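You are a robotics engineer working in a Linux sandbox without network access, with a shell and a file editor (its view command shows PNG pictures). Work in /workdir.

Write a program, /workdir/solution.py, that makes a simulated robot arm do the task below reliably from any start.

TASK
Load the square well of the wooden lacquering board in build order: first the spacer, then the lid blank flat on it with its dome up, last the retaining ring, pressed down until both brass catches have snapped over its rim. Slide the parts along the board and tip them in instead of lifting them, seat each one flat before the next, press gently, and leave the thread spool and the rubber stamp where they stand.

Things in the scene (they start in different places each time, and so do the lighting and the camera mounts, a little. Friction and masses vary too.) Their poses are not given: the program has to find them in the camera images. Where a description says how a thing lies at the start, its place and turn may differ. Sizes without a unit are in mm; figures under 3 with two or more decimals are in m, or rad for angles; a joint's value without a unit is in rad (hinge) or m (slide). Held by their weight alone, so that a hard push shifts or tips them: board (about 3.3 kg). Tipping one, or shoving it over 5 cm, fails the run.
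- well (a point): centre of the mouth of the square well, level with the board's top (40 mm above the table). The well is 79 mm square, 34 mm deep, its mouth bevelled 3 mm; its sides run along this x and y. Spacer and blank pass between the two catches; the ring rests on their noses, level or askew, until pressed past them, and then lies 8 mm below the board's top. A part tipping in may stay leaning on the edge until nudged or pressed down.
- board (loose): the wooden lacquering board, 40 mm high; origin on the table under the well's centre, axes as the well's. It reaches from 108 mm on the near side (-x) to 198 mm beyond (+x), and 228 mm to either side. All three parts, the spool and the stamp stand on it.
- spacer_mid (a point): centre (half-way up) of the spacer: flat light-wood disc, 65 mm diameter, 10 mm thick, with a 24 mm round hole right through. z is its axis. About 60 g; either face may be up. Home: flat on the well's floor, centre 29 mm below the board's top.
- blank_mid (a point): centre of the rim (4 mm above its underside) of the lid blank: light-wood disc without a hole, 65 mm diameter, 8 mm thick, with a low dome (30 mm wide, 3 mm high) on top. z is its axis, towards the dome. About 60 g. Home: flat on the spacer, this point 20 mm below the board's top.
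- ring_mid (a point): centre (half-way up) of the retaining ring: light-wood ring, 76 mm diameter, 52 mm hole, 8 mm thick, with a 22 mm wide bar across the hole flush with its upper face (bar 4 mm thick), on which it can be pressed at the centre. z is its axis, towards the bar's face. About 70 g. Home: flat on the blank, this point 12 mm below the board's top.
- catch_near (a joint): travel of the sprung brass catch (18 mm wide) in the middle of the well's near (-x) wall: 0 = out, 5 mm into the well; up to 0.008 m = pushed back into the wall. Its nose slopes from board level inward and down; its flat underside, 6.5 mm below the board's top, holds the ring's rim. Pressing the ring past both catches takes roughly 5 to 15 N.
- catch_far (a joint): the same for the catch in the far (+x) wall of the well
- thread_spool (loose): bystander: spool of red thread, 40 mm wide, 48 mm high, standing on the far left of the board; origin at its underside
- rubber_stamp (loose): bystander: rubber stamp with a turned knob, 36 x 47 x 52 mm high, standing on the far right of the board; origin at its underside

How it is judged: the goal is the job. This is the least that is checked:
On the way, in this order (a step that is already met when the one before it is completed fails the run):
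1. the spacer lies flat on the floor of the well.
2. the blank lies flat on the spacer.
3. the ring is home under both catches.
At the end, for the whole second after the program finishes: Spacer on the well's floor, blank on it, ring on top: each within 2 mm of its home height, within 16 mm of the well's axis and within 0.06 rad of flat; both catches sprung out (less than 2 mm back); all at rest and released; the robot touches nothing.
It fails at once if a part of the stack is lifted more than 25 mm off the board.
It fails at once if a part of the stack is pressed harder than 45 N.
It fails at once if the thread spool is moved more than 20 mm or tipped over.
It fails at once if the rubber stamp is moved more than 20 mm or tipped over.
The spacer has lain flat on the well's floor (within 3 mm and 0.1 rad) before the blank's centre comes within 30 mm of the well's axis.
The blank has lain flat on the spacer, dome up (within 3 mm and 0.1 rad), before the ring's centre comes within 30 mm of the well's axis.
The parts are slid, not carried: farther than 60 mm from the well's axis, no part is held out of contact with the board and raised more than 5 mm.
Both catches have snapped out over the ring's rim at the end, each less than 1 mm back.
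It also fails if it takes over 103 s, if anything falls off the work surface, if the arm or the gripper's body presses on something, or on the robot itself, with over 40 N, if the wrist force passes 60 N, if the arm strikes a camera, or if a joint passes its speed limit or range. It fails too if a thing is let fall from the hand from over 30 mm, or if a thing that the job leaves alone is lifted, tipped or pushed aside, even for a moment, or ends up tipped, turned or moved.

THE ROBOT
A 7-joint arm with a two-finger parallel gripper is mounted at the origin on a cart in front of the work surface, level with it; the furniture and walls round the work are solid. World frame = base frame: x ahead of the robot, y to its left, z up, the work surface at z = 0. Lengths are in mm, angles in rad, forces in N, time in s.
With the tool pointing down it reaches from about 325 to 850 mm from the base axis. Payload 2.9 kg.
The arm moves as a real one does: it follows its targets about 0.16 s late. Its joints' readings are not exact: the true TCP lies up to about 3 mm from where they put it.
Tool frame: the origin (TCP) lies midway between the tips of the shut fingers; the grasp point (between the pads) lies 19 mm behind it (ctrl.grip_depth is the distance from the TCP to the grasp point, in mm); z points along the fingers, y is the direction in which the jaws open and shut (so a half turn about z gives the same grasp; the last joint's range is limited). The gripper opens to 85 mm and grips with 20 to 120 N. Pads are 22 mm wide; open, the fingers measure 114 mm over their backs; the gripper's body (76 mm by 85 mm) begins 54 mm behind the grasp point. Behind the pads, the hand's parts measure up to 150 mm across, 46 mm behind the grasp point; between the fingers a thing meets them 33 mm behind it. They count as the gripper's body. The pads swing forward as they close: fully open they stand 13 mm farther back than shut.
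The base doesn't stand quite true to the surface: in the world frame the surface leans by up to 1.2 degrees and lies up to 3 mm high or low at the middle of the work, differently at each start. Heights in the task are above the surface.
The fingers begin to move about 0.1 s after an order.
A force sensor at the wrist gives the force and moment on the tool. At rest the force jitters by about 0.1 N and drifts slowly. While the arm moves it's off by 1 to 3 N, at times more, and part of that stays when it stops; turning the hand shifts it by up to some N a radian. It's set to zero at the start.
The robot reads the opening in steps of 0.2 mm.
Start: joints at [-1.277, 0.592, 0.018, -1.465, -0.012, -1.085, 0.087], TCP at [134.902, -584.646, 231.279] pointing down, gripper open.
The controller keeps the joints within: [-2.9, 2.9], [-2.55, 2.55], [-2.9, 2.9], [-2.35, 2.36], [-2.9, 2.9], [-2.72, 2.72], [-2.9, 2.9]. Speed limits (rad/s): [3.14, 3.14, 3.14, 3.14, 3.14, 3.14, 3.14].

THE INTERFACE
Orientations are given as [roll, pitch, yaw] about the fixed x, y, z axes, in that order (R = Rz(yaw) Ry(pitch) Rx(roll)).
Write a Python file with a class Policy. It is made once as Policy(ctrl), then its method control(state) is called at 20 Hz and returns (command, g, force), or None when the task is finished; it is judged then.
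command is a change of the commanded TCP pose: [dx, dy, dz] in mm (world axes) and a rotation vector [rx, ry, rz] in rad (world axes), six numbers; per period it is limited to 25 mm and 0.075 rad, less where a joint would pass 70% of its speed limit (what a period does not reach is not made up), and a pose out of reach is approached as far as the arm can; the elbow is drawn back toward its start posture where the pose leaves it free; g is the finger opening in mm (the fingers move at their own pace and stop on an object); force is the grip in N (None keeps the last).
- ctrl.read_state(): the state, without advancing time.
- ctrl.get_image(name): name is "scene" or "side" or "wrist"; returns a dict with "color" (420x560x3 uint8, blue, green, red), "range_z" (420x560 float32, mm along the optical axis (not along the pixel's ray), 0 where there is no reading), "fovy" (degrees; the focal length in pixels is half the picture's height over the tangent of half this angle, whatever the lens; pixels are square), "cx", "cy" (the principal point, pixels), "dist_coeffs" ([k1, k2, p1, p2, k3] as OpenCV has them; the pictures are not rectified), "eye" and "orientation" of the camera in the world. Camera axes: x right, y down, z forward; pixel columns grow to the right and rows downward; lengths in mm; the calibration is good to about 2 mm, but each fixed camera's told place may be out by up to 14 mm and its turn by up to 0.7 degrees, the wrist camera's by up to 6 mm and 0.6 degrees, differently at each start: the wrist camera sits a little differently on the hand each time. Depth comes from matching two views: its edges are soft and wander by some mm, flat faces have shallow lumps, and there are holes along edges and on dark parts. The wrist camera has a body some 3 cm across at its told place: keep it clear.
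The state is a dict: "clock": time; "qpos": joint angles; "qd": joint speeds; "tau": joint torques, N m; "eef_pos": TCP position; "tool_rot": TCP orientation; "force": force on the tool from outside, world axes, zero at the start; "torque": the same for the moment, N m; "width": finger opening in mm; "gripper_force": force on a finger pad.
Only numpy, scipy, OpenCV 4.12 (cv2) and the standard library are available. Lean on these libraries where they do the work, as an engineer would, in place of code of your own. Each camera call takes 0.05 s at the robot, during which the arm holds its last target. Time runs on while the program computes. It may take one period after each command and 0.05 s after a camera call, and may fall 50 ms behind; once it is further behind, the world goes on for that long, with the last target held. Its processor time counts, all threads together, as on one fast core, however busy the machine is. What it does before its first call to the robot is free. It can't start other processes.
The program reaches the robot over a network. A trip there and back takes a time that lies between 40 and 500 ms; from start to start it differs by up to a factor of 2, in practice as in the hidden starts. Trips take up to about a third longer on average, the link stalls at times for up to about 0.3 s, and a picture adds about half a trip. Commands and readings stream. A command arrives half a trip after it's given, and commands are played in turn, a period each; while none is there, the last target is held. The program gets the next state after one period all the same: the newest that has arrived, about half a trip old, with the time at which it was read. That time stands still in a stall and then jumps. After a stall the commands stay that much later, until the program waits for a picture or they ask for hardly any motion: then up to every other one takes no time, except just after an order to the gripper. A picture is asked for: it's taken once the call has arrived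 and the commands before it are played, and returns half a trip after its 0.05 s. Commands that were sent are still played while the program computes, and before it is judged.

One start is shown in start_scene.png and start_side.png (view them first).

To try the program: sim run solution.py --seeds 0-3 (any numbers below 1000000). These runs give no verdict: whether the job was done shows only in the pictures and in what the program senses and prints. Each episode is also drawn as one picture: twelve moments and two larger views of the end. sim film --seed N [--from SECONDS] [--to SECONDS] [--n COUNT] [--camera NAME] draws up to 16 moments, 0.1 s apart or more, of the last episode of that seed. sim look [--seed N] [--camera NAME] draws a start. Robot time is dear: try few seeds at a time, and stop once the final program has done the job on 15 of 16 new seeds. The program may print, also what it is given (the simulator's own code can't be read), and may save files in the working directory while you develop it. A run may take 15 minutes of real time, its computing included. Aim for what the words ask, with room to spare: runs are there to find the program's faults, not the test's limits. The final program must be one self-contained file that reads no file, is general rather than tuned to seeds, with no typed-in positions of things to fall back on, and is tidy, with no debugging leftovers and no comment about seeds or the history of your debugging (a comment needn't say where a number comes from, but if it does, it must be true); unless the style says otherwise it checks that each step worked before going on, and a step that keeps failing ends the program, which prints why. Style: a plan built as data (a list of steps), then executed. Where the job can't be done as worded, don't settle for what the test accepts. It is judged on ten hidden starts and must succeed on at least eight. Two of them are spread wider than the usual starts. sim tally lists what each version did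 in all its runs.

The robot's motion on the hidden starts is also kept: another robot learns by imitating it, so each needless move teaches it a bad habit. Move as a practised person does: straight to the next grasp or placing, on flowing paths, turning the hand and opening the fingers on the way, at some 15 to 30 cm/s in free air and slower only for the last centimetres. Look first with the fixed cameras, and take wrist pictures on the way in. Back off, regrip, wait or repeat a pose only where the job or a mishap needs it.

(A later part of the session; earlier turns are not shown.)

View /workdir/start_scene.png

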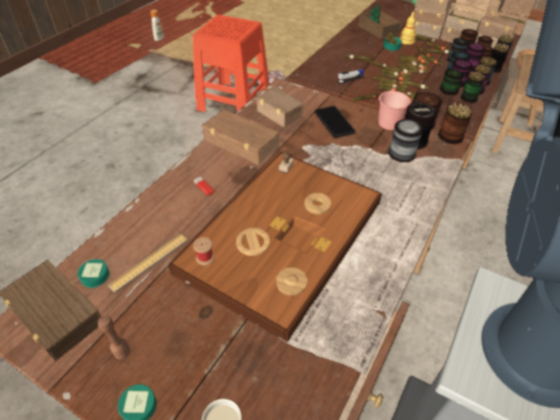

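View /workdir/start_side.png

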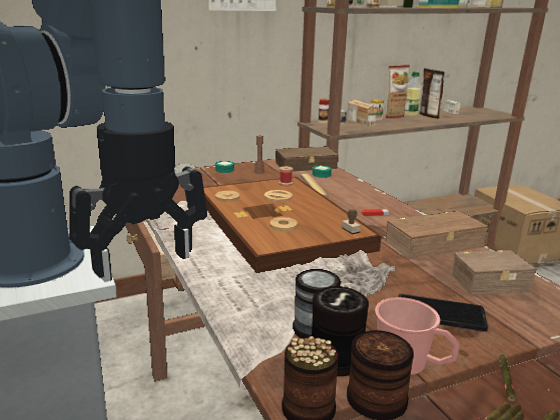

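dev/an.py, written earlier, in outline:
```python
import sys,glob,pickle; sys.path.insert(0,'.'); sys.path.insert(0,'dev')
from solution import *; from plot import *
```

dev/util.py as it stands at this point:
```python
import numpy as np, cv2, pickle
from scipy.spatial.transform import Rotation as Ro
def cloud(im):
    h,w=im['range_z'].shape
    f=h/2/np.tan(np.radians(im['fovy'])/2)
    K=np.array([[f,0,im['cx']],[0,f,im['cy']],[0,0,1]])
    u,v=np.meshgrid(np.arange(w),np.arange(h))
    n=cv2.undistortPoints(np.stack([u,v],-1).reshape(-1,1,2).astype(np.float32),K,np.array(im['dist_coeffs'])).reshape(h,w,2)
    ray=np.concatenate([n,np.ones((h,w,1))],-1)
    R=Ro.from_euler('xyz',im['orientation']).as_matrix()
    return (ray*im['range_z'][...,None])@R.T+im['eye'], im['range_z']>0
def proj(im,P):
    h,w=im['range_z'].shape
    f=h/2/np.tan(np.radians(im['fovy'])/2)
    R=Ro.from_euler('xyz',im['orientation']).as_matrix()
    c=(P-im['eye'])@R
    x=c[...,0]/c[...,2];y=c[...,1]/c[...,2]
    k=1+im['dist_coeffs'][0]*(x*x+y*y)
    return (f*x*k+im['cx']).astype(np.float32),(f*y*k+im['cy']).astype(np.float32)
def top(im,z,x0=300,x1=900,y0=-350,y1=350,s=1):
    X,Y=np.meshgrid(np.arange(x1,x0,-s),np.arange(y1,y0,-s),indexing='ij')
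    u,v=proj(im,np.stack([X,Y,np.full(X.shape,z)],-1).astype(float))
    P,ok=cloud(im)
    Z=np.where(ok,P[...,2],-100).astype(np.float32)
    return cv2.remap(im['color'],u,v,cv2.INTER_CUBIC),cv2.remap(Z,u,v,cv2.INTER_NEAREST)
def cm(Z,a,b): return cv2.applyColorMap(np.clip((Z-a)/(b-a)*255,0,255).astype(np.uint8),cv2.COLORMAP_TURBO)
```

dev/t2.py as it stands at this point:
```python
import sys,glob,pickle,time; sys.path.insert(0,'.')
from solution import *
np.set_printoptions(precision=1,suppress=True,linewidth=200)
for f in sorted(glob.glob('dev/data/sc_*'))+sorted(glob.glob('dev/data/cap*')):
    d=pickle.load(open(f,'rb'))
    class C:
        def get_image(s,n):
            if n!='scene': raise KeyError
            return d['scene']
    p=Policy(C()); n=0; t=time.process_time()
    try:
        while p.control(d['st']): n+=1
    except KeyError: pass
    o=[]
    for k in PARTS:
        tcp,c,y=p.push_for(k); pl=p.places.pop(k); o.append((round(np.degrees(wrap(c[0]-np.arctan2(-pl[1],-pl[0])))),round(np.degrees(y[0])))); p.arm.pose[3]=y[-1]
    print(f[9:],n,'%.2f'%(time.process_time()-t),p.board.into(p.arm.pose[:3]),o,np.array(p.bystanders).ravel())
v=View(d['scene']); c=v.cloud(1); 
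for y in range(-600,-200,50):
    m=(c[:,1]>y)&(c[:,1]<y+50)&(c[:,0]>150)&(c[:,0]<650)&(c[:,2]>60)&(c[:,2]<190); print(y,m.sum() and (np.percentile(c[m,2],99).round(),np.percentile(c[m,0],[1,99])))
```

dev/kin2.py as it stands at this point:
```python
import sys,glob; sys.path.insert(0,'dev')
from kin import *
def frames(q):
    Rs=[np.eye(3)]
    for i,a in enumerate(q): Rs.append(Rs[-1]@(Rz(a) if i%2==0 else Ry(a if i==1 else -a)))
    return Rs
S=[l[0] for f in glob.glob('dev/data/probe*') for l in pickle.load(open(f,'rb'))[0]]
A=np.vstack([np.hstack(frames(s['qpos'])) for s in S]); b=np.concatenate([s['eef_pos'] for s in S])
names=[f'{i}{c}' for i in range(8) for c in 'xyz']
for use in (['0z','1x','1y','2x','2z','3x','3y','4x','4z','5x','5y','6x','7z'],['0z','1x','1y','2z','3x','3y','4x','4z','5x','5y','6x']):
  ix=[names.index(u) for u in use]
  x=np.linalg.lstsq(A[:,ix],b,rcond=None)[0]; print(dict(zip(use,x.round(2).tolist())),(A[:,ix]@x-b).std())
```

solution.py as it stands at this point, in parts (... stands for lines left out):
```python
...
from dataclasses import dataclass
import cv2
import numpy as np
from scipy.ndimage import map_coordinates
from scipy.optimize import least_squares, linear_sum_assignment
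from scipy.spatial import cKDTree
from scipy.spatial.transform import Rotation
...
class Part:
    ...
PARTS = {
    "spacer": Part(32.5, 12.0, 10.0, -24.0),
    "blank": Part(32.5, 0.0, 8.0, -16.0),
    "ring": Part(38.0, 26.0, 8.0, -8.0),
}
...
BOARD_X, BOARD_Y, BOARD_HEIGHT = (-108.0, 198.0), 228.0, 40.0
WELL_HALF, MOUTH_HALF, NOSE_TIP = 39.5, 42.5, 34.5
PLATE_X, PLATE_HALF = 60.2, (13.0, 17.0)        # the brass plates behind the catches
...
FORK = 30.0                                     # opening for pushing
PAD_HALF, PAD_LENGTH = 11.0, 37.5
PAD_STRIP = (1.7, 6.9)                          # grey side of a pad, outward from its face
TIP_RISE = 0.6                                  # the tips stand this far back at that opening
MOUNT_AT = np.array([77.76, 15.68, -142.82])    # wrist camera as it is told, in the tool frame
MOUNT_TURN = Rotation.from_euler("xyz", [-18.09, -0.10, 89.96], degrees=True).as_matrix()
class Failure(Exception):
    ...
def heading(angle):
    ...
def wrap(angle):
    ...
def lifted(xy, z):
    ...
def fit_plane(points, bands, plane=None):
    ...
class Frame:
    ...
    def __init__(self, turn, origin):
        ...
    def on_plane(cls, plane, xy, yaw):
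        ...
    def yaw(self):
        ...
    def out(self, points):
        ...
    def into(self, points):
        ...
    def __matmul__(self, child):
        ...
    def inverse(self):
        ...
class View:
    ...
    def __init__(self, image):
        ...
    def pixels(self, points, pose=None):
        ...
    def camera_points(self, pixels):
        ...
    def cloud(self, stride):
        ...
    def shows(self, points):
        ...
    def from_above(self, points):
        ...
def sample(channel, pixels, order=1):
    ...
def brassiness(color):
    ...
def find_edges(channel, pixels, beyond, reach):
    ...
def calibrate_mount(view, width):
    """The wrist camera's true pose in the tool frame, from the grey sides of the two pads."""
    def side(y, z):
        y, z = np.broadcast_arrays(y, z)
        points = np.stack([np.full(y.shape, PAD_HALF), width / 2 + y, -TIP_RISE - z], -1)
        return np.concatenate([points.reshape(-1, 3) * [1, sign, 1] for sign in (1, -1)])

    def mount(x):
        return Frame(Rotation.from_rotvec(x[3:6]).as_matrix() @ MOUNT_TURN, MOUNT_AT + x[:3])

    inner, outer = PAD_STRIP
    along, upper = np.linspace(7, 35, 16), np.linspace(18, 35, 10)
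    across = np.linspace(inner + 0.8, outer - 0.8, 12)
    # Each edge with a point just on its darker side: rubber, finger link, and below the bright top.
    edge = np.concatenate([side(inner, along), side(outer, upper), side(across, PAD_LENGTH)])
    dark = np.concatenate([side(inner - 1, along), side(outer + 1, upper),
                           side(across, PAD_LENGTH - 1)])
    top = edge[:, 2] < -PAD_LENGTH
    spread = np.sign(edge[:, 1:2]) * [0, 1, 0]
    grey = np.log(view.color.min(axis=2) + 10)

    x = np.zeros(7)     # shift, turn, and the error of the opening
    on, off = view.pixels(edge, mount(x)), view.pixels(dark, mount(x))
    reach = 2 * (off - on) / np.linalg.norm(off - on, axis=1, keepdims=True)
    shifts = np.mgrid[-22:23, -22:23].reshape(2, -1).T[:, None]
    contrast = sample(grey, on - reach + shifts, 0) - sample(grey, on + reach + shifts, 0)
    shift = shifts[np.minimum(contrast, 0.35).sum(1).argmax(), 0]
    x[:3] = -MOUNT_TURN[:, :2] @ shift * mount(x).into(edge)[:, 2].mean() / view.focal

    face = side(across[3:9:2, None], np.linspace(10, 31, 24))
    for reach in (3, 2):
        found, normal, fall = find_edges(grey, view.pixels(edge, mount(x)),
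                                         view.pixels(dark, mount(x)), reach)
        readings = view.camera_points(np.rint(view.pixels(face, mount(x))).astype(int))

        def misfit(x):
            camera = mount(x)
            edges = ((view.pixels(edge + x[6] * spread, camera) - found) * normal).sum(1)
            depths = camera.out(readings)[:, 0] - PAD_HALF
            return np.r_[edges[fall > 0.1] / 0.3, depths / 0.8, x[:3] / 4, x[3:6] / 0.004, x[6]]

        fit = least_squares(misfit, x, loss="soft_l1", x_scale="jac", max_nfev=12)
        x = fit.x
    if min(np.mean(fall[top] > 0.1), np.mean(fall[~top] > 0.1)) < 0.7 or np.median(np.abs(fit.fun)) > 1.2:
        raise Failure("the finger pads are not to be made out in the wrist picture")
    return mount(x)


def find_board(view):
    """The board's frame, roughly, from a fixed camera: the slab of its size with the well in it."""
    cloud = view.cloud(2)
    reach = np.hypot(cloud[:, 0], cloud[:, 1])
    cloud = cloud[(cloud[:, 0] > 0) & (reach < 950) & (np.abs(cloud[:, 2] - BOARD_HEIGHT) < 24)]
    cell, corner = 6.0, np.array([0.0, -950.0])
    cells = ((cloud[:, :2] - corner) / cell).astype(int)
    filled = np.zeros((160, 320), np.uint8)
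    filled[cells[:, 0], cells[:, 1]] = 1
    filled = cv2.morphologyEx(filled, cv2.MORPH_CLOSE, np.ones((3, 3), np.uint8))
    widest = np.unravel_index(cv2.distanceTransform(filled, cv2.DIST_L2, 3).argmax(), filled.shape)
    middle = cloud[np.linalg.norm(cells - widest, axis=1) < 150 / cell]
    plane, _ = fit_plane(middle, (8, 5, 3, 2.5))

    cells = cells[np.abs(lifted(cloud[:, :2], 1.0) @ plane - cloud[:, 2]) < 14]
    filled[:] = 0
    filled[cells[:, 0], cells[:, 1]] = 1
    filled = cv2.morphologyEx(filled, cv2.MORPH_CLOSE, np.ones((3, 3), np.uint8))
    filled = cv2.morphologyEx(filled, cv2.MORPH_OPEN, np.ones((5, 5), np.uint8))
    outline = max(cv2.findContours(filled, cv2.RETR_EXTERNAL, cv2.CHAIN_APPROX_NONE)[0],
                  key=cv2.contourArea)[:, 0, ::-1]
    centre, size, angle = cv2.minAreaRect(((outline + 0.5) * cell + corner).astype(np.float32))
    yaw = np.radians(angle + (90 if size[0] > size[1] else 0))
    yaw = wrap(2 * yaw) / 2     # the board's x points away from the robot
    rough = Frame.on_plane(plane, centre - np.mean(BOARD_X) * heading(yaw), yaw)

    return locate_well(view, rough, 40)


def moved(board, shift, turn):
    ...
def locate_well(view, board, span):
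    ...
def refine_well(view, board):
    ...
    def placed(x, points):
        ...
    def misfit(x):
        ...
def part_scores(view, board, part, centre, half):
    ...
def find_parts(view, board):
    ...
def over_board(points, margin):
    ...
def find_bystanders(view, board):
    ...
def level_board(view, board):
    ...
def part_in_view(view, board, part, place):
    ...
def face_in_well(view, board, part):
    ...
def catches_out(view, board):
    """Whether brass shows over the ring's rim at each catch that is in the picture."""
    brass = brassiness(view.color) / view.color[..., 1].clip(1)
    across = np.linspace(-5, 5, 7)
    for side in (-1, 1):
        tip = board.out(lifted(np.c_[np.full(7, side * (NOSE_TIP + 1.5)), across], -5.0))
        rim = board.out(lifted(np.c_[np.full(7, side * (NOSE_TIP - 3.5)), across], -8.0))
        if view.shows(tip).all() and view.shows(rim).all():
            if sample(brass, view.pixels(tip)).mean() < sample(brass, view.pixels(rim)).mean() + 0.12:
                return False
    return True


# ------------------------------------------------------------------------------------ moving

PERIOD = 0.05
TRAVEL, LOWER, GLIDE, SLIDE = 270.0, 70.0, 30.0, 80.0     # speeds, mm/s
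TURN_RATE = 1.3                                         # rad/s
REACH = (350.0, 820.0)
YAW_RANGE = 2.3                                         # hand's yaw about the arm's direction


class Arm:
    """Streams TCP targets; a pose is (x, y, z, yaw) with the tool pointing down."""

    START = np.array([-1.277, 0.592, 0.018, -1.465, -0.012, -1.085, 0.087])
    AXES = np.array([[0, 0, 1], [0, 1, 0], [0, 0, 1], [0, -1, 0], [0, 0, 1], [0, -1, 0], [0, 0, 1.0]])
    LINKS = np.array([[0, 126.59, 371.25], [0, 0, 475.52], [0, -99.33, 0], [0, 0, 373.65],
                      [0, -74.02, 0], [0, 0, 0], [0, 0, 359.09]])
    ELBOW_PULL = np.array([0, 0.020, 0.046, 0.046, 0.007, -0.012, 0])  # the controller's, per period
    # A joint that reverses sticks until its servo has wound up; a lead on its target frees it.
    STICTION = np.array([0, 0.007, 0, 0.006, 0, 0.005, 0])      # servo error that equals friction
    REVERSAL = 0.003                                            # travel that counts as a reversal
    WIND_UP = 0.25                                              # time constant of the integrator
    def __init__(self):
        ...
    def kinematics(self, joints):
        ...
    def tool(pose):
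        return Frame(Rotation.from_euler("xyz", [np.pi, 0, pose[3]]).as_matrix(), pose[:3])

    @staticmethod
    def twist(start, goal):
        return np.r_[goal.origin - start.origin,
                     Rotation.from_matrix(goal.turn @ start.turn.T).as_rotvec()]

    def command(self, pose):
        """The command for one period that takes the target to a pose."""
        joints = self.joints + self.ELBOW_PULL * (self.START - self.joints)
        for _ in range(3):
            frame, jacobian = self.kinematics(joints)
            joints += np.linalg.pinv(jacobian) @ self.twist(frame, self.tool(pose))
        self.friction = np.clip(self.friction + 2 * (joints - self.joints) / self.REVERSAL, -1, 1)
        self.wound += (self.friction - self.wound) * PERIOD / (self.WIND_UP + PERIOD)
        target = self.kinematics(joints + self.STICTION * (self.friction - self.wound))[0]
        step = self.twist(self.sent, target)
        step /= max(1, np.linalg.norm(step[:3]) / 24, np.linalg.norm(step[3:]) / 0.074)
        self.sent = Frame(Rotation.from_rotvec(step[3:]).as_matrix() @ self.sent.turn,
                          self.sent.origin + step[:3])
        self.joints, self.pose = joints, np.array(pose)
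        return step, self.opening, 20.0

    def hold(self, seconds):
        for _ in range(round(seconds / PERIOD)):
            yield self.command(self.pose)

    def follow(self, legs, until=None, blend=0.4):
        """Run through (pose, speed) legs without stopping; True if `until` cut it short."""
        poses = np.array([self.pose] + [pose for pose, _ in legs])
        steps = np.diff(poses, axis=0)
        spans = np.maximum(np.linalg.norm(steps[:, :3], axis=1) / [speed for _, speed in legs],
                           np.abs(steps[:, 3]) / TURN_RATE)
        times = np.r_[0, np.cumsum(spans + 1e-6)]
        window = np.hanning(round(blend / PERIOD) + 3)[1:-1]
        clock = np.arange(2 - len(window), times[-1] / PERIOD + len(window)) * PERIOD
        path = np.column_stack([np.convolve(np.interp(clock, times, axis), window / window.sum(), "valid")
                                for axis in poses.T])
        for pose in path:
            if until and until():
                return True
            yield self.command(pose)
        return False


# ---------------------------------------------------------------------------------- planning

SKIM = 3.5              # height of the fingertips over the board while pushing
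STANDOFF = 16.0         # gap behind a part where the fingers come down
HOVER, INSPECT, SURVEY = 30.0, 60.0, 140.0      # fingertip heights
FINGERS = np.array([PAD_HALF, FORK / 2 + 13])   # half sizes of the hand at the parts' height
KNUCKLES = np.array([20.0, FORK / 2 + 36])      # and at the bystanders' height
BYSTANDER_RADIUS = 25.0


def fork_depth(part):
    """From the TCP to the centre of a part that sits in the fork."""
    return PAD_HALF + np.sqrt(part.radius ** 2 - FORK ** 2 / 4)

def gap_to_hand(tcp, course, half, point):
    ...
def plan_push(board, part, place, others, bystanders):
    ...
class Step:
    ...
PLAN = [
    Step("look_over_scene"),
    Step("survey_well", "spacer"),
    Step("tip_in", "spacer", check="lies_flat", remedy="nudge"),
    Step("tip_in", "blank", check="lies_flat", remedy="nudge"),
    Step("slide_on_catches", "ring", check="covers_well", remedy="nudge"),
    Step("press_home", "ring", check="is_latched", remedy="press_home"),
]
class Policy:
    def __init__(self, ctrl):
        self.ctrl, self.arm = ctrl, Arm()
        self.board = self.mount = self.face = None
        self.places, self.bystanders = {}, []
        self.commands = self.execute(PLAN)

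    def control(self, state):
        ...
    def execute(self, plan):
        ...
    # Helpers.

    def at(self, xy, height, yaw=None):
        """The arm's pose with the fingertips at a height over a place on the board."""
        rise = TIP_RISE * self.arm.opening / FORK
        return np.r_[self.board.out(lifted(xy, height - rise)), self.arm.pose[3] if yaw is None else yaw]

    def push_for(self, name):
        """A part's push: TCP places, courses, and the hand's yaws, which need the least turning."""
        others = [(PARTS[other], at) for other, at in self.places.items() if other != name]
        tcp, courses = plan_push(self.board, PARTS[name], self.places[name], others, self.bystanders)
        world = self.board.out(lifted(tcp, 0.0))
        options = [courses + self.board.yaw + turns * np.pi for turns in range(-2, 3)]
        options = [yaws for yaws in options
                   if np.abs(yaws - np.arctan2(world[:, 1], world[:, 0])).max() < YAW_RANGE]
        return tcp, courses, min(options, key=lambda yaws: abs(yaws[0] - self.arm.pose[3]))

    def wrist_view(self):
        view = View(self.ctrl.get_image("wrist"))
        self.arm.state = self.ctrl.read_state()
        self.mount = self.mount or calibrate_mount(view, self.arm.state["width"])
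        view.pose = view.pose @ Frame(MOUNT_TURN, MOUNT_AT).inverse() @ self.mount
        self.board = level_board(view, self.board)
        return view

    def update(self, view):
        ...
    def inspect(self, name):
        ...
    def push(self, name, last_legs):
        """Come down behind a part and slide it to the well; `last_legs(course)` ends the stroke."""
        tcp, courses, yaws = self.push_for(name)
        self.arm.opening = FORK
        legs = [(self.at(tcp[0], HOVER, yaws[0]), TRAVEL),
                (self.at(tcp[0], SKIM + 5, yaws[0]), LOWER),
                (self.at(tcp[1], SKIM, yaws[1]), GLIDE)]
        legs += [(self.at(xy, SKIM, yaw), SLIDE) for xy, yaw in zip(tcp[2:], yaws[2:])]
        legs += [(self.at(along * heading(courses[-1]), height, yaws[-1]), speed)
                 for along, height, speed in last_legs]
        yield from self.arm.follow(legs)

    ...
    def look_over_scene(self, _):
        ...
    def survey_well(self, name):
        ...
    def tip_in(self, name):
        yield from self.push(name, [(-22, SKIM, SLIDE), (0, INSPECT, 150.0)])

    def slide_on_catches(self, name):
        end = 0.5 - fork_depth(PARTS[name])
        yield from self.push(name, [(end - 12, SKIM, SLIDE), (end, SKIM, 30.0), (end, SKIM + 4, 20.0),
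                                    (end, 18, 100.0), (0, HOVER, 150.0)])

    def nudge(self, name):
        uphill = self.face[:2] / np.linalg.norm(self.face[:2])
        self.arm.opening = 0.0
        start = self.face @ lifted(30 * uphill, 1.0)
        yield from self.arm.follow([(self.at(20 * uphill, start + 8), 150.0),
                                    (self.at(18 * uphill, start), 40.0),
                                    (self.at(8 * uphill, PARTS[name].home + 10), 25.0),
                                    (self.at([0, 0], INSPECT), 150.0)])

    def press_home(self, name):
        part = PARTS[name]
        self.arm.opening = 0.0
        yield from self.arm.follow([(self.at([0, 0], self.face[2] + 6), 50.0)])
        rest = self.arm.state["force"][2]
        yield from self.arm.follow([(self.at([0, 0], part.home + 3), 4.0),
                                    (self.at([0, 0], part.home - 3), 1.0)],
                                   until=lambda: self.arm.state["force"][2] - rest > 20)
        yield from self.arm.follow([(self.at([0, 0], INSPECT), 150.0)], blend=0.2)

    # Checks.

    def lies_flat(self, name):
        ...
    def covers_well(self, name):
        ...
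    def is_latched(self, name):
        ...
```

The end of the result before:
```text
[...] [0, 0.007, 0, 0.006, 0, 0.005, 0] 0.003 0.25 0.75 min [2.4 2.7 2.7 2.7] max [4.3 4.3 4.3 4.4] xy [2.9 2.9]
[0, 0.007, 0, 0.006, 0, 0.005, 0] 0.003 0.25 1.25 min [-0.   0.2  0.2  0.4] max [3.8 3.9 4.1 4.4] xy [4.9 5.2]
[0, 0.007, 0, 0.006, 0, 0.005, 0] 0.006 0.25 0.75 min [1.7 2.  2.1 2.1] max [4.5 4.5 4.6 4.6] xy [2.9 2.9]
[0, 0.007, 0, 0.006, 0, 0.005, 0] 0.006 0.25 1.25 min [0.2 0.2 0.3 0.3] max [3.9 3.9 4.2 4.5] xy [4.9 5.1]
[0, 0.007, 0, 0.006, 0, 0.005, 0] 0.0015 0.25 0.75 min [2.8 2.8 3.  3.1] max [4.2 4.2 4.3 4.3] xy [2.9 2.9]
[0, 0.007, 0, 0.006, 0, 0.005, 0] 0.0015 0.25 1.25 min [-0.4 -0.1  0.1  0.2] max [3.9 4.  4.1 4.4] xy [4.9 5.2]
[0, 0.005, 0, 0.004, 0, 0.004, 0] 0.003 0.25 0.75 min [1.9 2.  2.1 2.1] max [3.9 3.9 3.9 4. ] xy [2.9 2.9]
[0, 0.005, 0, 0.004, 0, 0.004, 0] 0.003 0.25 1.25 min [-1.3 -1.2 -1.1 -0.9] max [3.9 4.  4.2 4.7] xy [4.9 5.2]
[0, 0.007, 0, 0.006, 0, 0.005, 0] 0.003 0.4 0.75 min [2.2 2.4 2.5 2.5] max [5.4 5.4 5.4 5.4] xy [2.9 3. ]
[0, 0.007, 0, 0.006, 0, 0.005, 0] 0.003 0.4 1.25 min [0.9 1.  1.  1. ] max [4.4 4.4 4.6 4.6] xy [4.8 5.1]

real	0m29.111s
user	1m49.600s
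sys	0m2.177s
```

```bash
cd /workdir; python3 - <<'E'
s=open('solution.py').read()
def rep(a,b,cnt=1):
    global s
    assert s.count(a)==cnt,(a,s.count(a)); s=s.replace(a,b)
def between(a,b,new):
    global s
    i=s.index(a); j=s.index(b,i); s=s[:i]+new+s[j:]
rep("[0, 0.007, 0, 0.006, 0, 0.005, 0]","[0, 0.008, 0, 0.006, 0, 0.005, 0]")
rep("WIND_UP = 0.25 ","WIND_UP = 0.3  ")
between("    along, upper = np.linspace(7","def find_board",'''    along, upper = np.linspace(7, 35, 40), np.linspace(17, 35, 26)
    across = np.linspace(inner + 0.8, outer - 0.8, 20)
    # Each edge with a point just on its darker side: rubber, finger link, and below the bright top.
    edge = np.concatenate([side(inner, along), side(outer, upper), side(across, PAD_LENGTH)])
    dark = np.concatenate([side(inner - 1, along), side(outer + 1, upper),
                           side(across, PAD_LENGTH - 1)])
    top = edge[:, 2] < -PAD_LENGTH
    face = side(np.linspace(inner + 1.6, outer - 1.6, 4)[:, None], np.linspace(12, 31, 24))
    grey = view.color.min(axis=2)

    x = np.zeros(8)     # shift, turn, and how far the strips' inner and outer edges are out
    on, off = view.pixels(edge, mount(x)), view.pixels(dark, mount(x))
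    aside = 2 * (off - on) / np.linalg.norm(off - on, axis=1, keepdims=True)
    shifts = np.mgrid[-22:23, -22:23].reshape(2, -1).T[:, None]
    contrast = np.log((sample(grey, (on - aside)[::2] + shifts, 0) + 10)
                      / (sample(grey, (on + aside)[::2] + shifts, 0) + 10))
    shift = shifts[np.minimum(contrast, 0.35).sum(1).argmax(), 0]
    x[:3] = -MOUNT_TURN[:, :2] @ shift * mount(x).into(edge)[:, 2].mean() / view.focal

    def misfit(x):
        camera = mount(x)
        out = np.where(np.abs(edge[:, 1]) < width / 2 + np.mean(PAD_STRIP), x[6], x[7])
        points = edge + np.outer(out * np.sign(edge[:, 1]), [0, 1, 0])
        edges = ((view.pixels(points, camera) - found) * normal).sum(1)
        depths = camera.out(readings)[:, 0] - PAD_HALF
        return np.r_[edges[clear] / 0.3, depths / 0.8, x[:3] / 4, x[3:6] / 0.004, x[6:] / 0.3]

    for reach in (3, 2):
        found, normal, fall = find_edges(grey, view.pixels(edge, mount(x)),
                                         view.pixels(dark, mount(x)), reach)
        clear = fall > 8
        readings = view.camera_points(np.rint(view.pixels(face, mount(x))).astype(int))
        x = least_squares(misfit, x, loss="soft_l1", x_scale="jac", max_nfev=12).x
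    if min(clear[top].mean(), clear[~top].mean()) < 0.7 or np.median(np.abs(misfit(x))) > 1.2:
        raise Failure("the finger pads are not to be made out in the wrist picture")
    return mount(x)


''')
open('solution.py','w').write(s)
E
cat > dev/t3.py <<'E'
import sys; sys.path.insert(0,'dev')
from an import *; import time
for f in sorted(glob.glob('dev/data/probe*')+glob.glob('dev/data/run_*')):
    ims=pickle.load(open(f,'rb'))[1]; b=find_board(View(ims[0][1])); print(f)
    for n,im,st,j in ims:
        if n!='wrist' or st['width']<20: continue
        v=View(im); t=time.process_time(); m=calibrate_mount(v,st['width']); t=time.process_time()-t
        v.pose=v.pose@Frame(MOUNT_TURN,MOUNT_AT).inverse()@m; b2=level_board(v,b)
        print('  %4d %.3f'%(j,t),m.origin-MOUNT_AT,np.degrees(Rotation.from_matrix(m.turn@MOUNT_TURN.T).as_rotvec()),'yaw',round(np.degrees(st['tool_rot'][2])),'h',round(st['eef_pos'][2]-b2.origin[2]),np.degrees(b2.turn[:2,2]),b2.origin[2].round(2))
E
OMP_NUM_THREADS=1 python3 dev/t3.py
```

```text
dev/data/probe_22850.pkl
    80 0.039 [ 1.16 -2.53  3.06] [-0.43  0.24  0.08] yaw -90 h 174 [-0.86 -0.38] 32.85
    90 0.038 [ 1.14 -2.41  2.76] [-0.39  0.33  0.09] yaw -90 h 173 [-0.91 -0.28] 33.15
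   120 0.039 [ 1.47 -2.46  2.9 ] [-0.42  0.16  0.1 ] yaw -90 h 82 [-0.91 -0.39] 33.61
   220 0.037 [ 0.72 -2.34  2.97] [-0.39  0.43  0.17] yaw 90 h 173 [-0.97 -0.79] 33.52
   260 0.038 [ 0.66 -2.53  2.7 ] [-0.43  0.53  0.07] yaw 90 h 31 [-1.05 -0.72] 34.53
   401 0.038 [ 1.19 -2.55  2.88] [-0.45  0.27  0.08] yaw 90 h 0 [-1.09 -0.43] 34.25
dev/data/probe_22948.pkl
    80 0.038 [ 6.63 -1.97 -0.34] [ 0.14  0.13 -0.03] yaw -90 h 173 [ 0.01 -0.8 ] 36.19
    90 0.037 [ 6.8  -2.02 -0.09] [ 0.13 -0.   -0.04] yaw -90 h 172 [ 0.01 -0.91] 35.94
   120 0.037 [ 6.83 -1.81 -0.08] [ 0.2  -0.02  0.01] yaw -90 h 81 [-0.06 -0.86] 36.66
   220 0.042 [ 7.03 -2.16 -0.22] [ 0.06 -0.05 -0.07] yaw 90 h 172 [-0.15 -0.94] 36.4
   260 0.041 [ 6.84 -2.22 -0.25] [ 0.02  0.02 -0.05] yaw 90 h 30 [-0.19 -0.85] 37.39
   401 0.039 [ 6.58 -1.93  0.06] [0.15 0.05 0.01] yaw 90 h -1 [-0.06 -0.85] 37.16
dev/data/run_237224.pkl
    61 0.038 [ 5.23  1.41 -2.48] [-0.43  0.03  0.02] yaw -83 h 140 [ 0.97 -0.57] 42.37
   153 0.037 [ 5.43  0.66 -2.54] [-0.72 -0.03 -0.14] yaw -84 h 51 [ 1.27 -0.55] 42.03
   243 0.038 [ 5.46  1.46 -2.34] [-0.44 -0.1   0.06] yaw 8 h 51 [ 1.11 -0.46] 41.87
   343 0.037 [ 6.26  1.01 -1.9 ] [-0.59 -0.5  -0.06] yaw -72 h 50 [ 1.28 -0.94] 42.13
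   379 0.036 [ 5.09  1.55 -2.04] [-0.36 -0.02  0.09] yaw -72 h -1 [ 0.88 -0.51] 41.49
dev/data/run_242544.pkl
    63 0.037 [ 2.13 -3.78  1.57] [-0.02 -0.03  0.14] yaw -103 h 143 [1.04 0.59] 38.52
   146 0.033 [ 1.97 -3.87  1.56] [-0.05  0.03  0.12] yaw -104 h 60 [1.05 0.69] 38.87
   239 0.034 [ 1.84 -3.82  1.8 ] [-0.03  0.02  0.14] yaw -97 h 60 [1.02 0.71] 38.58
   342 0.037 [ 2.02 -3.79  1.51] [-0.01  0.01  0.08] yaw 2 h 60 [0.61 0.36] 38.77
   378 0.040 [ 1.87 -3.88  1.22] [-0.04  0.14  0.05] yaw 2 h 6 [0.44 0.47] 39.77
```

```bash
cd /workdir; cat > dev/t4.py <<'E'
import sys; sys.path.insert(0,'dev')
from an import *; from util import cm
tiles=[]
for f in sorted(glob.glob('dev/data/probe*')+glob.glob('dev/data/run_*')):
    d=pickle.load(open(f,'rb')); log,ims=d[:2]; sv=View(ims[0][1]); b=find_board(sv); b=refine_well(sv,b); m=None; cl=[]
    for n,im,st,j in ims:
        if n!='wrist': continue
        v=View(im); first=m is None; m=m or calibrate_mount(v,st['width']); v.pose=v.pose@Frame(MOUNT_TURN,MOUNT_AT).inverse()@m
        if first: w=locate_well(v,level_board(v,b),30)
        w=level_board(v,w); w=refine_well(v,w) or w
        c=v.cloud(1); c=c[v.pose.into(c)[:,2]>185] ; cl.append(w.into(c))
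    if 'run' in f:
        for l in log[ims[-1][3]:]:
            if 1<l[0]['force'][2]: print('   h %.2f F %.1f'%(w.into(l[0]['eef_pos'])[2]+.6,l[0]['force'][2]),end='')
    cl=np.vstack(cl); sc=b.into(sv.cloud(1)); print('\n',f,np.array(find_bystanders(sv,b)))
    for y0 in (170,-170):
        for c,r in((sc,2),(cl,1)):
            im=np.zeros((240,240),np.float32); c=c[(abs(c[:,0]-145)<59)&(abs(c[:,1]-y0)<59)&(c[:,2]<56)]; c=c[np.argsort(c[:,2])]
            for p in c[c[:,2]>5]: cv2.circle(im,(int((y0+60-p[1])*2),int((205-p[0])*2)),r,float(p[2]),-1)
            im=cm(im,0,55)
            for p in find_bystanders(sv,b): cv2.drawMarker(im,(int((y0+60-p[1])*2),int((205-p[0])*2)),(255,255,255))
            tiles.append(im)
cv2.imwrite('pics/v.png',np.vstack([np.hstack(tiles[i:i+4]) for i in range(0,16,4)]))
E
OMP_NUM_THREADS=1 python3 dev/t4.py
```

View /workdir/pics/v.png

```text

 dev/data/probe_22850.pkl [[ 127.42 -162.67]
 [ 132.63  178.56]]

 dev/data/probe_22948.pkl [[ 146.79  177.11]
 [ 129.06 -174.49]]
   h -0.64 F 19.8   h -0.64 F 19.6   h -0.63 F 19.6   h -0.64 F 19.6   h -0.64 F 19.6   h -0.64 F 19.8   h -0.64 F 19.8   h -0.63 F 19.6   h -0.64 F 19.5   h -0.64 F 19.7   h -0.64 F 19.6   h -0.63 F 19.5   h -0.64 F 19.6   h -0.64 F 19.7   h -0.64 F 19.7   h -0.63 F 19.7   h -0.63 F 19.5   h -0.64 F 20.1   h -0.72 F 27.2   h -0.79 F 34.2   h -0.82 F 37.5   h -0.83 F 39.8   h -0.85 F 41.1   h -0.87 F 43.0   h -0.87 F 43.9   h -0.88 F 44.3   h -0.87 F 44.3   h -0.87 F 44.2   h -0.80 F 34.8   h -0.57 F 12.7
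 dev/data/run_237224.pkl [[ 144.54  180.02]
 [ 137.76 -181.92]]
   h 0.30 F 1.4   h 0.27 F 2.6   h 0.24 F 3.9   h 0.22 F 5.5   h 0.19 F 6.7   h 0.17 F 8.4   h 0.16 F 9.7   h 0.14 F 10.9   h 0.12 F 12.4   h 0.11 F 13.5   h 0.11 F 14.3   h 0.09 F 15.2   h 0.11 F 13.6   h 0.14 F 10.9   h 0.22 F 5.1
 dev/data/run_242544.pkl [[ 144.1   170.33]
 [ 144.99 -177.2 ]]
```

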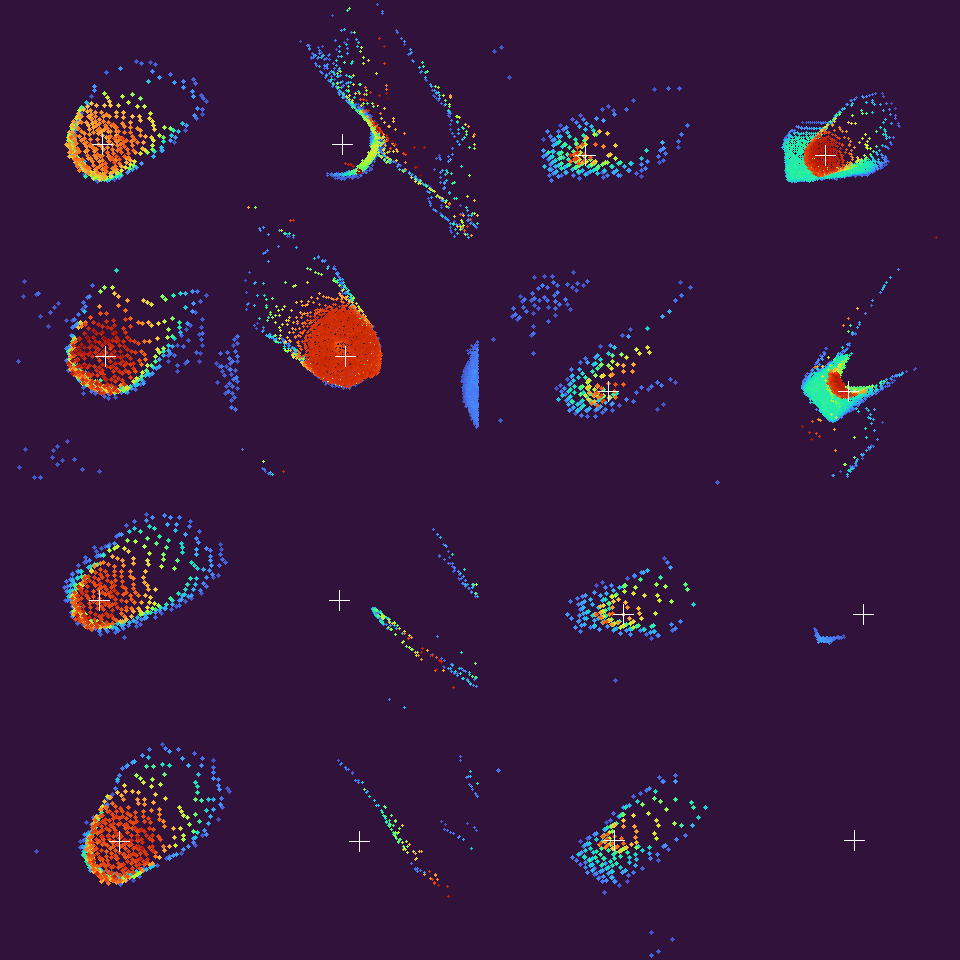

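```bash
cd /workdir; cat > dev/ed.py <<'E'
class Ed:
    def __init__(s): s.s=open('/workdir/solution.py').read()
    def rep(s,a,b,cnt=1): assert s.s.count(a)==cnt,(a,s.s.count(a)); s.s=s.s.replace(a,b)
    def between(s,a,b,new): i=s.s.index(a); j=s.s.index(b,i) if b else len(s.s); s.s=s.s[:i]+new+s.s[j:]
    def save(s): open('/workdir/solution.py','w').write(s.s)
E
python3 - <<'E'
import sys; sys.path.insert(0,'dev')
from ed import Ed
e=Ed()
e.rep('''# ------------------------------------------------------------------------------------ moving
''','''class Surface:
    """The plane of the board's top as the arm meets it, pooled over the wrist pictures."""

    def __init__(self):
        self.rows, self.values = np.zeros((0, 3)), np.zeros(0)

    def add(self, board, tcp):
        """A picture gives the height under the fingertips well and the slope less well."""
        slope = -board.turn[:2, 2] / board.turn[2, 2]
        under = board.origin[2] + slope @ (tcp - board.origin)[:2]
        doubts = np.array([0.005, 0.005, 0.3 + 0.005 * (tcp[2] - under)])
        self.rows = np.r_[self.rows, np.r_[np.eye(2, 3), [lifted(tcp[:2], 1.0)]] / doubts[:, None]]
        self.values = np.r_[self.values, np.r_[slope, under] / doubts]

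    def height(self, xy):
        return lifted(xy, 1.0) @ np.linalg.lstsq(self.rows, self.values, rcond=None)[0]

    def doubt(self, xy):
        return np.linalg.norm(lifted(xy, 1.0) @ np.linalg.pinv(self.rows))


# ------------------------------------------------------------------------------------ moving
''')
e.rep("def command(self, pose):","def command(self, pose, unstick=True):")
e.rep("        target = self.kinematics(joints + self.STICTION * (self.friction - self.wound))[0]\n","        target = self.kinematics(joints + unstick * self.STICTION * (self.friction - self.wound))[0]\n")
e.between("    def follow(self","# ---------------------------------------------------------------------------------- planning",'''    def path(self, legs, blend):
        """Poses, one a period, through (pose, speed) legs with the corners rounded."""
        poses = np.array([self.pose] + [pose for pose, _ in legs])
        steps = np.diff(poses, axis=0)
        spans = np.maximum(np.linalg.norm(steps[:, :3], axis=1) / [speed for _, speed in legs],
                           np.abs(steps[:, 3]) / TURN_RATE)
        times = np.r_[0, np.cumsum(spans + 1e-6)]
        window = np.hanning(round(blend / PERIOD) + 3)[1:-1]
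        clock = np.arange(2 - len(window), times[-1] / PERIOD + len(window)) * PERIOD
        return np.column_stack([np.convolve(np.interp(clock, times, axis), window / window.sum(), "valid")
                                for axis in poses.T])

    def follow(self, legs, blend=0.4):
        for pose in self.path(legs, blend):
            yield self.command(pose)

    def press(self, approach, goal, limit):
        """Come down through the `approach` legs, then bear on towards `goal` with up to `limit` N.

        The arm is stiff and the link is slow, so the target never runs more than PRESS_LEAD below
        the measured TCP: that bounds the force however late the force reading is.
        """
        rest = self.state["force"][2]
        begin = approach[-1][0]
        poses = self.path(approach + [(goal, PRESS * np.linalg.norm((goal - begin)[:3]) / (begin - goal)[2])], 0.3)
        index = waited = 0
        while self.state["force"][2] - rest < limit and waited < 1.5 / PERIOD:
            height = self.state["eef_pos"][2]
            if height < goal[2] + 0.9:
                break
            if index < len(poses) and poses[index, 2] > min(begin[2] - 1, height - PRESS_LEAD):
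                index, waited = index + 1, 0
            else:
                waited += 1
            yield self.command(poses[index - 1], unstick=False)


''')
e.rep("TURN_RATE = 1.3 ","PRESS, PRESS_LEAD = 4.0, 1.7                            # sinking speed; mm\nTURN_RATE = 1.3 ")
e.rep("KNUCKLES = np.array([20.0, FORK / 2 + 36])","KNUCKLES = np.array([14.0, FORK / 2 + 33])")
e.rep("BYSTANDER_RADIUS = 25.0","BYSTANDER_RADIUS = 22.0")
e.rep("HOVER, INSPECT, SURVEY = 30.0, 60.0, 140.0 ","HOVER, INSPECT, SURVEY = 30.0, 60.0, 140.0 ")
e.rep("        self.places, self.bystanders = {}, []\n","        self.places, self.bystanders, self.surface = {}, [], Surface()\n")
e.between("        rise = TIP_RISE * self.arm.opening","    def push_for",'''        point = self.board.out(lifted(xy, height))
        if self.mount:
            point[2] = self.surface.height(point[:2]) + height - TIP_RISE * self.arm.opening / FORK
        return np.r_[point, self.arm.pose[3] if yaw is None else yaw]

''')
e.rep('''        view.pose = view.pose @ Frame(MOUNT_TURN, MOUNT_AT).inverse() @ self.mount
        self.board = level_board(view, self.board)
''','''        tool = view.pose @ Frame(MOUNT_TURN, MOUNT_AT).inverse()
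        view.pose = tool @ self.mount
        self.board = level_board(view, self.board)
        self.surface.add(self.board, tool.origin)
''')
e.rep('''        self.arm.opening = FORK
        legs = [''','''        self.arm.opening = FORK
        if self.surface.doubt(self.at(tcp[0], 0.0)[:2]) > HEIGHT_DOUBT:
            camera_ahead = np.cos(yaws[0] - self.board.yaw - courses[0]) > 0
            spot = tcp[0] if camera_ahead else self.places[name] + 20 * heading(courses[0])
            yield from self.arm.follow([(self.at(spot, INSPECT, yaws[0]), TRAVEL)])
            self.update(self.wrist_view())
            tcp, courses, yaws = self.push_for(name)
        legs = [''')
e.rep("FINGERS = np","HEIGHT_DOUBT = 0.1      # with more doubt about the board's height, look again on the way in\nFINGERS = np")
e.between("    def nudge(self","    # Checks.",'''    def nudge(self, name):
        uphill = self.face[:2] / np.linalg.norm(self.face[:2])
        self.arm.opening = 0.0
        top = self.face @ lifted(29 * uphill, 1.0)
        yield from self.arm.press([(self.at(18 * uphill, top + 12), 150.0), (self.at(18 * uphill, top + 1), 40.0)],
                                  self.at(10 * uphill, top - 8), 12.0)
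        yield from self.arm.follow([(self.at([0, 0], INSPECT), 150.0)])

    def press_home(self, name):
        self.arm.opening = 0.0
        top = self.face[2] + PAD_HALF * np.linalg.norm(self.face[:2])
        yield from self.arm.press([(self.at([0, 0], top + 8), 80.0), (self.at([0, 0], top + 1.5), 25.0)],
                                  self.at([0, 0], PARTS[name].home - 0.6), 22.0)
        yield from self.arm.follow([(self.at([0, 0], INSPECT), 150.0)], blend=0.2)

''')
e.rep('''                                    (end, 18, 100.0), (0, HOVER, 150.0)])''','''                                    (end, 18, 100.0), (0, HOVER, 150.0)])''')
e.save()
E
OMP_NUM_THREADS=1 python3 dev/t2.py 2>&1 | cut -c1-150
```

```text
sc_215209.pkl 53 0.14 [ -20. -130.  140.] [(0, -6), (0, -94), (0, -102)] [ 137.3  168.5  139.3 -163. ]
sc_216723.pkl 66 0.15 [-80. -20. 140.] [(0, -79), (0, -92), (0, -38)] [ 146.8  182.8  134.  -180.2]
sc_217524.pkl 63 0.14 [  0.  -0. 140.] [(0, -112), (0, -79), (0, -27)] [ 146.4  163.1  139.5 -171.1]
sc_219089.pkl 52 0.13 [ -60. -110.  140.] [(0, -25), (85, 26), (0, -113)] [ 139.   174.4  148.3 -181.3]
sc_221546.pkl 49 0.13 [ -50. -120.  140.] [(0, -1), (0, 75), (0, 102)] [ 135.8 -185.1  140.2  161.6]
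sc_225566.pkl 65 0.14 [-80. -20. 140.] [(0, -95), (0, 15), (0, 61)] [ 141.2  181.9  124.4 -172.5]
sc_228448.pkl 55 0.13 [-10. -90. 140.] [(0, 37), (0, 88), (0, 106)] [ 144.   181.4  135.5 -166.6]
sc_229318.pkl 60 0.14 [ -30. -140.  140.] [(0, 5), (0, -54), (-60, -7)] [ 126.1  171.4  142.9 -176.4]
sc_233106.pkl 59 0.14 [ -40. -130.  140.] [(0, -16), (0, 65), (0, 58)] [ 133.8  172.5  128.5 -178.2]
sc_233412.pkl 49 0.13 [  10. -120.  140.] [(0, 14), (0, 94), (0, 92)] [ 133.7 -174.9  143.7  184.3]
sc_234664.pkl 69 0.15 [-110.   50.  140.] [(0, -62), (0, -102), (0, 8)] [ 132.3  178.4  153.7 -181.5]
sc_235537.pkl 58 0.14 [ -30. -130.  140.] [(0, 23), (0, 111), (10, -33)] [ 131.8  179.2  149.3 -162.1]
sc_237224.pkl 61 0.13 [-60. -20. 140.] [(0, -83), (0, 9), (0, -71)] [ 144.5  180.   137.8 -181.9]
sc_240383.pkl 53 0.13 [-50. -50. 140.] [(-10, 50), (0, 98), (0, -3)] [ 139.2  171.   148.3 -174.3]
sc_242455.pkl 51 0.13 [-80. -20. 140.] [(0, -95), (0, 38), (0, -76)] [ 147.8  171.3  141.6 -164.2]
sc_242544.pkl 63 0.14 [-60.  -0. 140.] [(0, -103), (0, -97), (0, 3)] [ 144.1  170.3  145.  -177.2]
sc_242625.pkl 54 0.13 [-10.  10. 140.] [(0, -121), (0, 21), (0, 99)] [ 143.8  183.8  134.5 -185.9]
sc_243129.pkl 54 0.14 [ -50. -100.  140.] [(15, 77), (0, 24), (0, 79)] [ 133.2  185.8  143.4 -164.1]
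sc_247933.pkl 65 0.15 [-80. -20. 140.] [(0, -83), (0, -100), (-15, 30)] [ 134.4  179.9  128.5 -168.4]
sc_248090.pkl 62 0.14 [-90.  20. 140.] [(0, -80), (0, 3), (0, 88)] [ 143.8  176.6  131.3 -174.8]
sc_248682.pkl 62 0.14 [ -70. -100.  140.] [(0, -26), (0, 55), (-5, 99)] [ 136.2  175.1  141.4 -174.5]
sc_250558.pkl 71 0.15 [-10. -10. 140.] [(0, -110), (0, 73), (0, -21)] [ 139.3  164.6  132.3 -163. ]
sc_259339.pkl 59 0.14 [ -40. -130.  140.] [(0, 12), (0, -61), (0, -68)] [ 139.8 -171.6  129.7  167.5]
Traceback (most recent call last):
  File "/workdir/dev/t2.py", line 16, in <module>
    tcp,c,y=p.push_for(k); pl=p.places.pop(k); o.append((round(np.degrees(wrap(c[0]-np.arctan2(-pl[1],-pl[0])))),round(np.degrees(y[0])))); p.arm.pose
            ~~~~~~~~~~^^^
  File "/workdir/solution.py", line 653, in push_for
    tcp, courses = plan_push(self.board, PARTS[name], self.places[name], others, self.bystanders)
                   ~~~~~~~~~^^^^^^^^^^^^^^^^^^^^^^^^^^^^^^^^^^^^^^^^^^^^^^^^^^^^^^^^^^^^^^^^^^^^^
  File "/workdir/solution.py", line 589, in plan_push
    raise Failure("there is no room for the hand behind the part")
solution.Failure: there is no room for the hand behind the part
```

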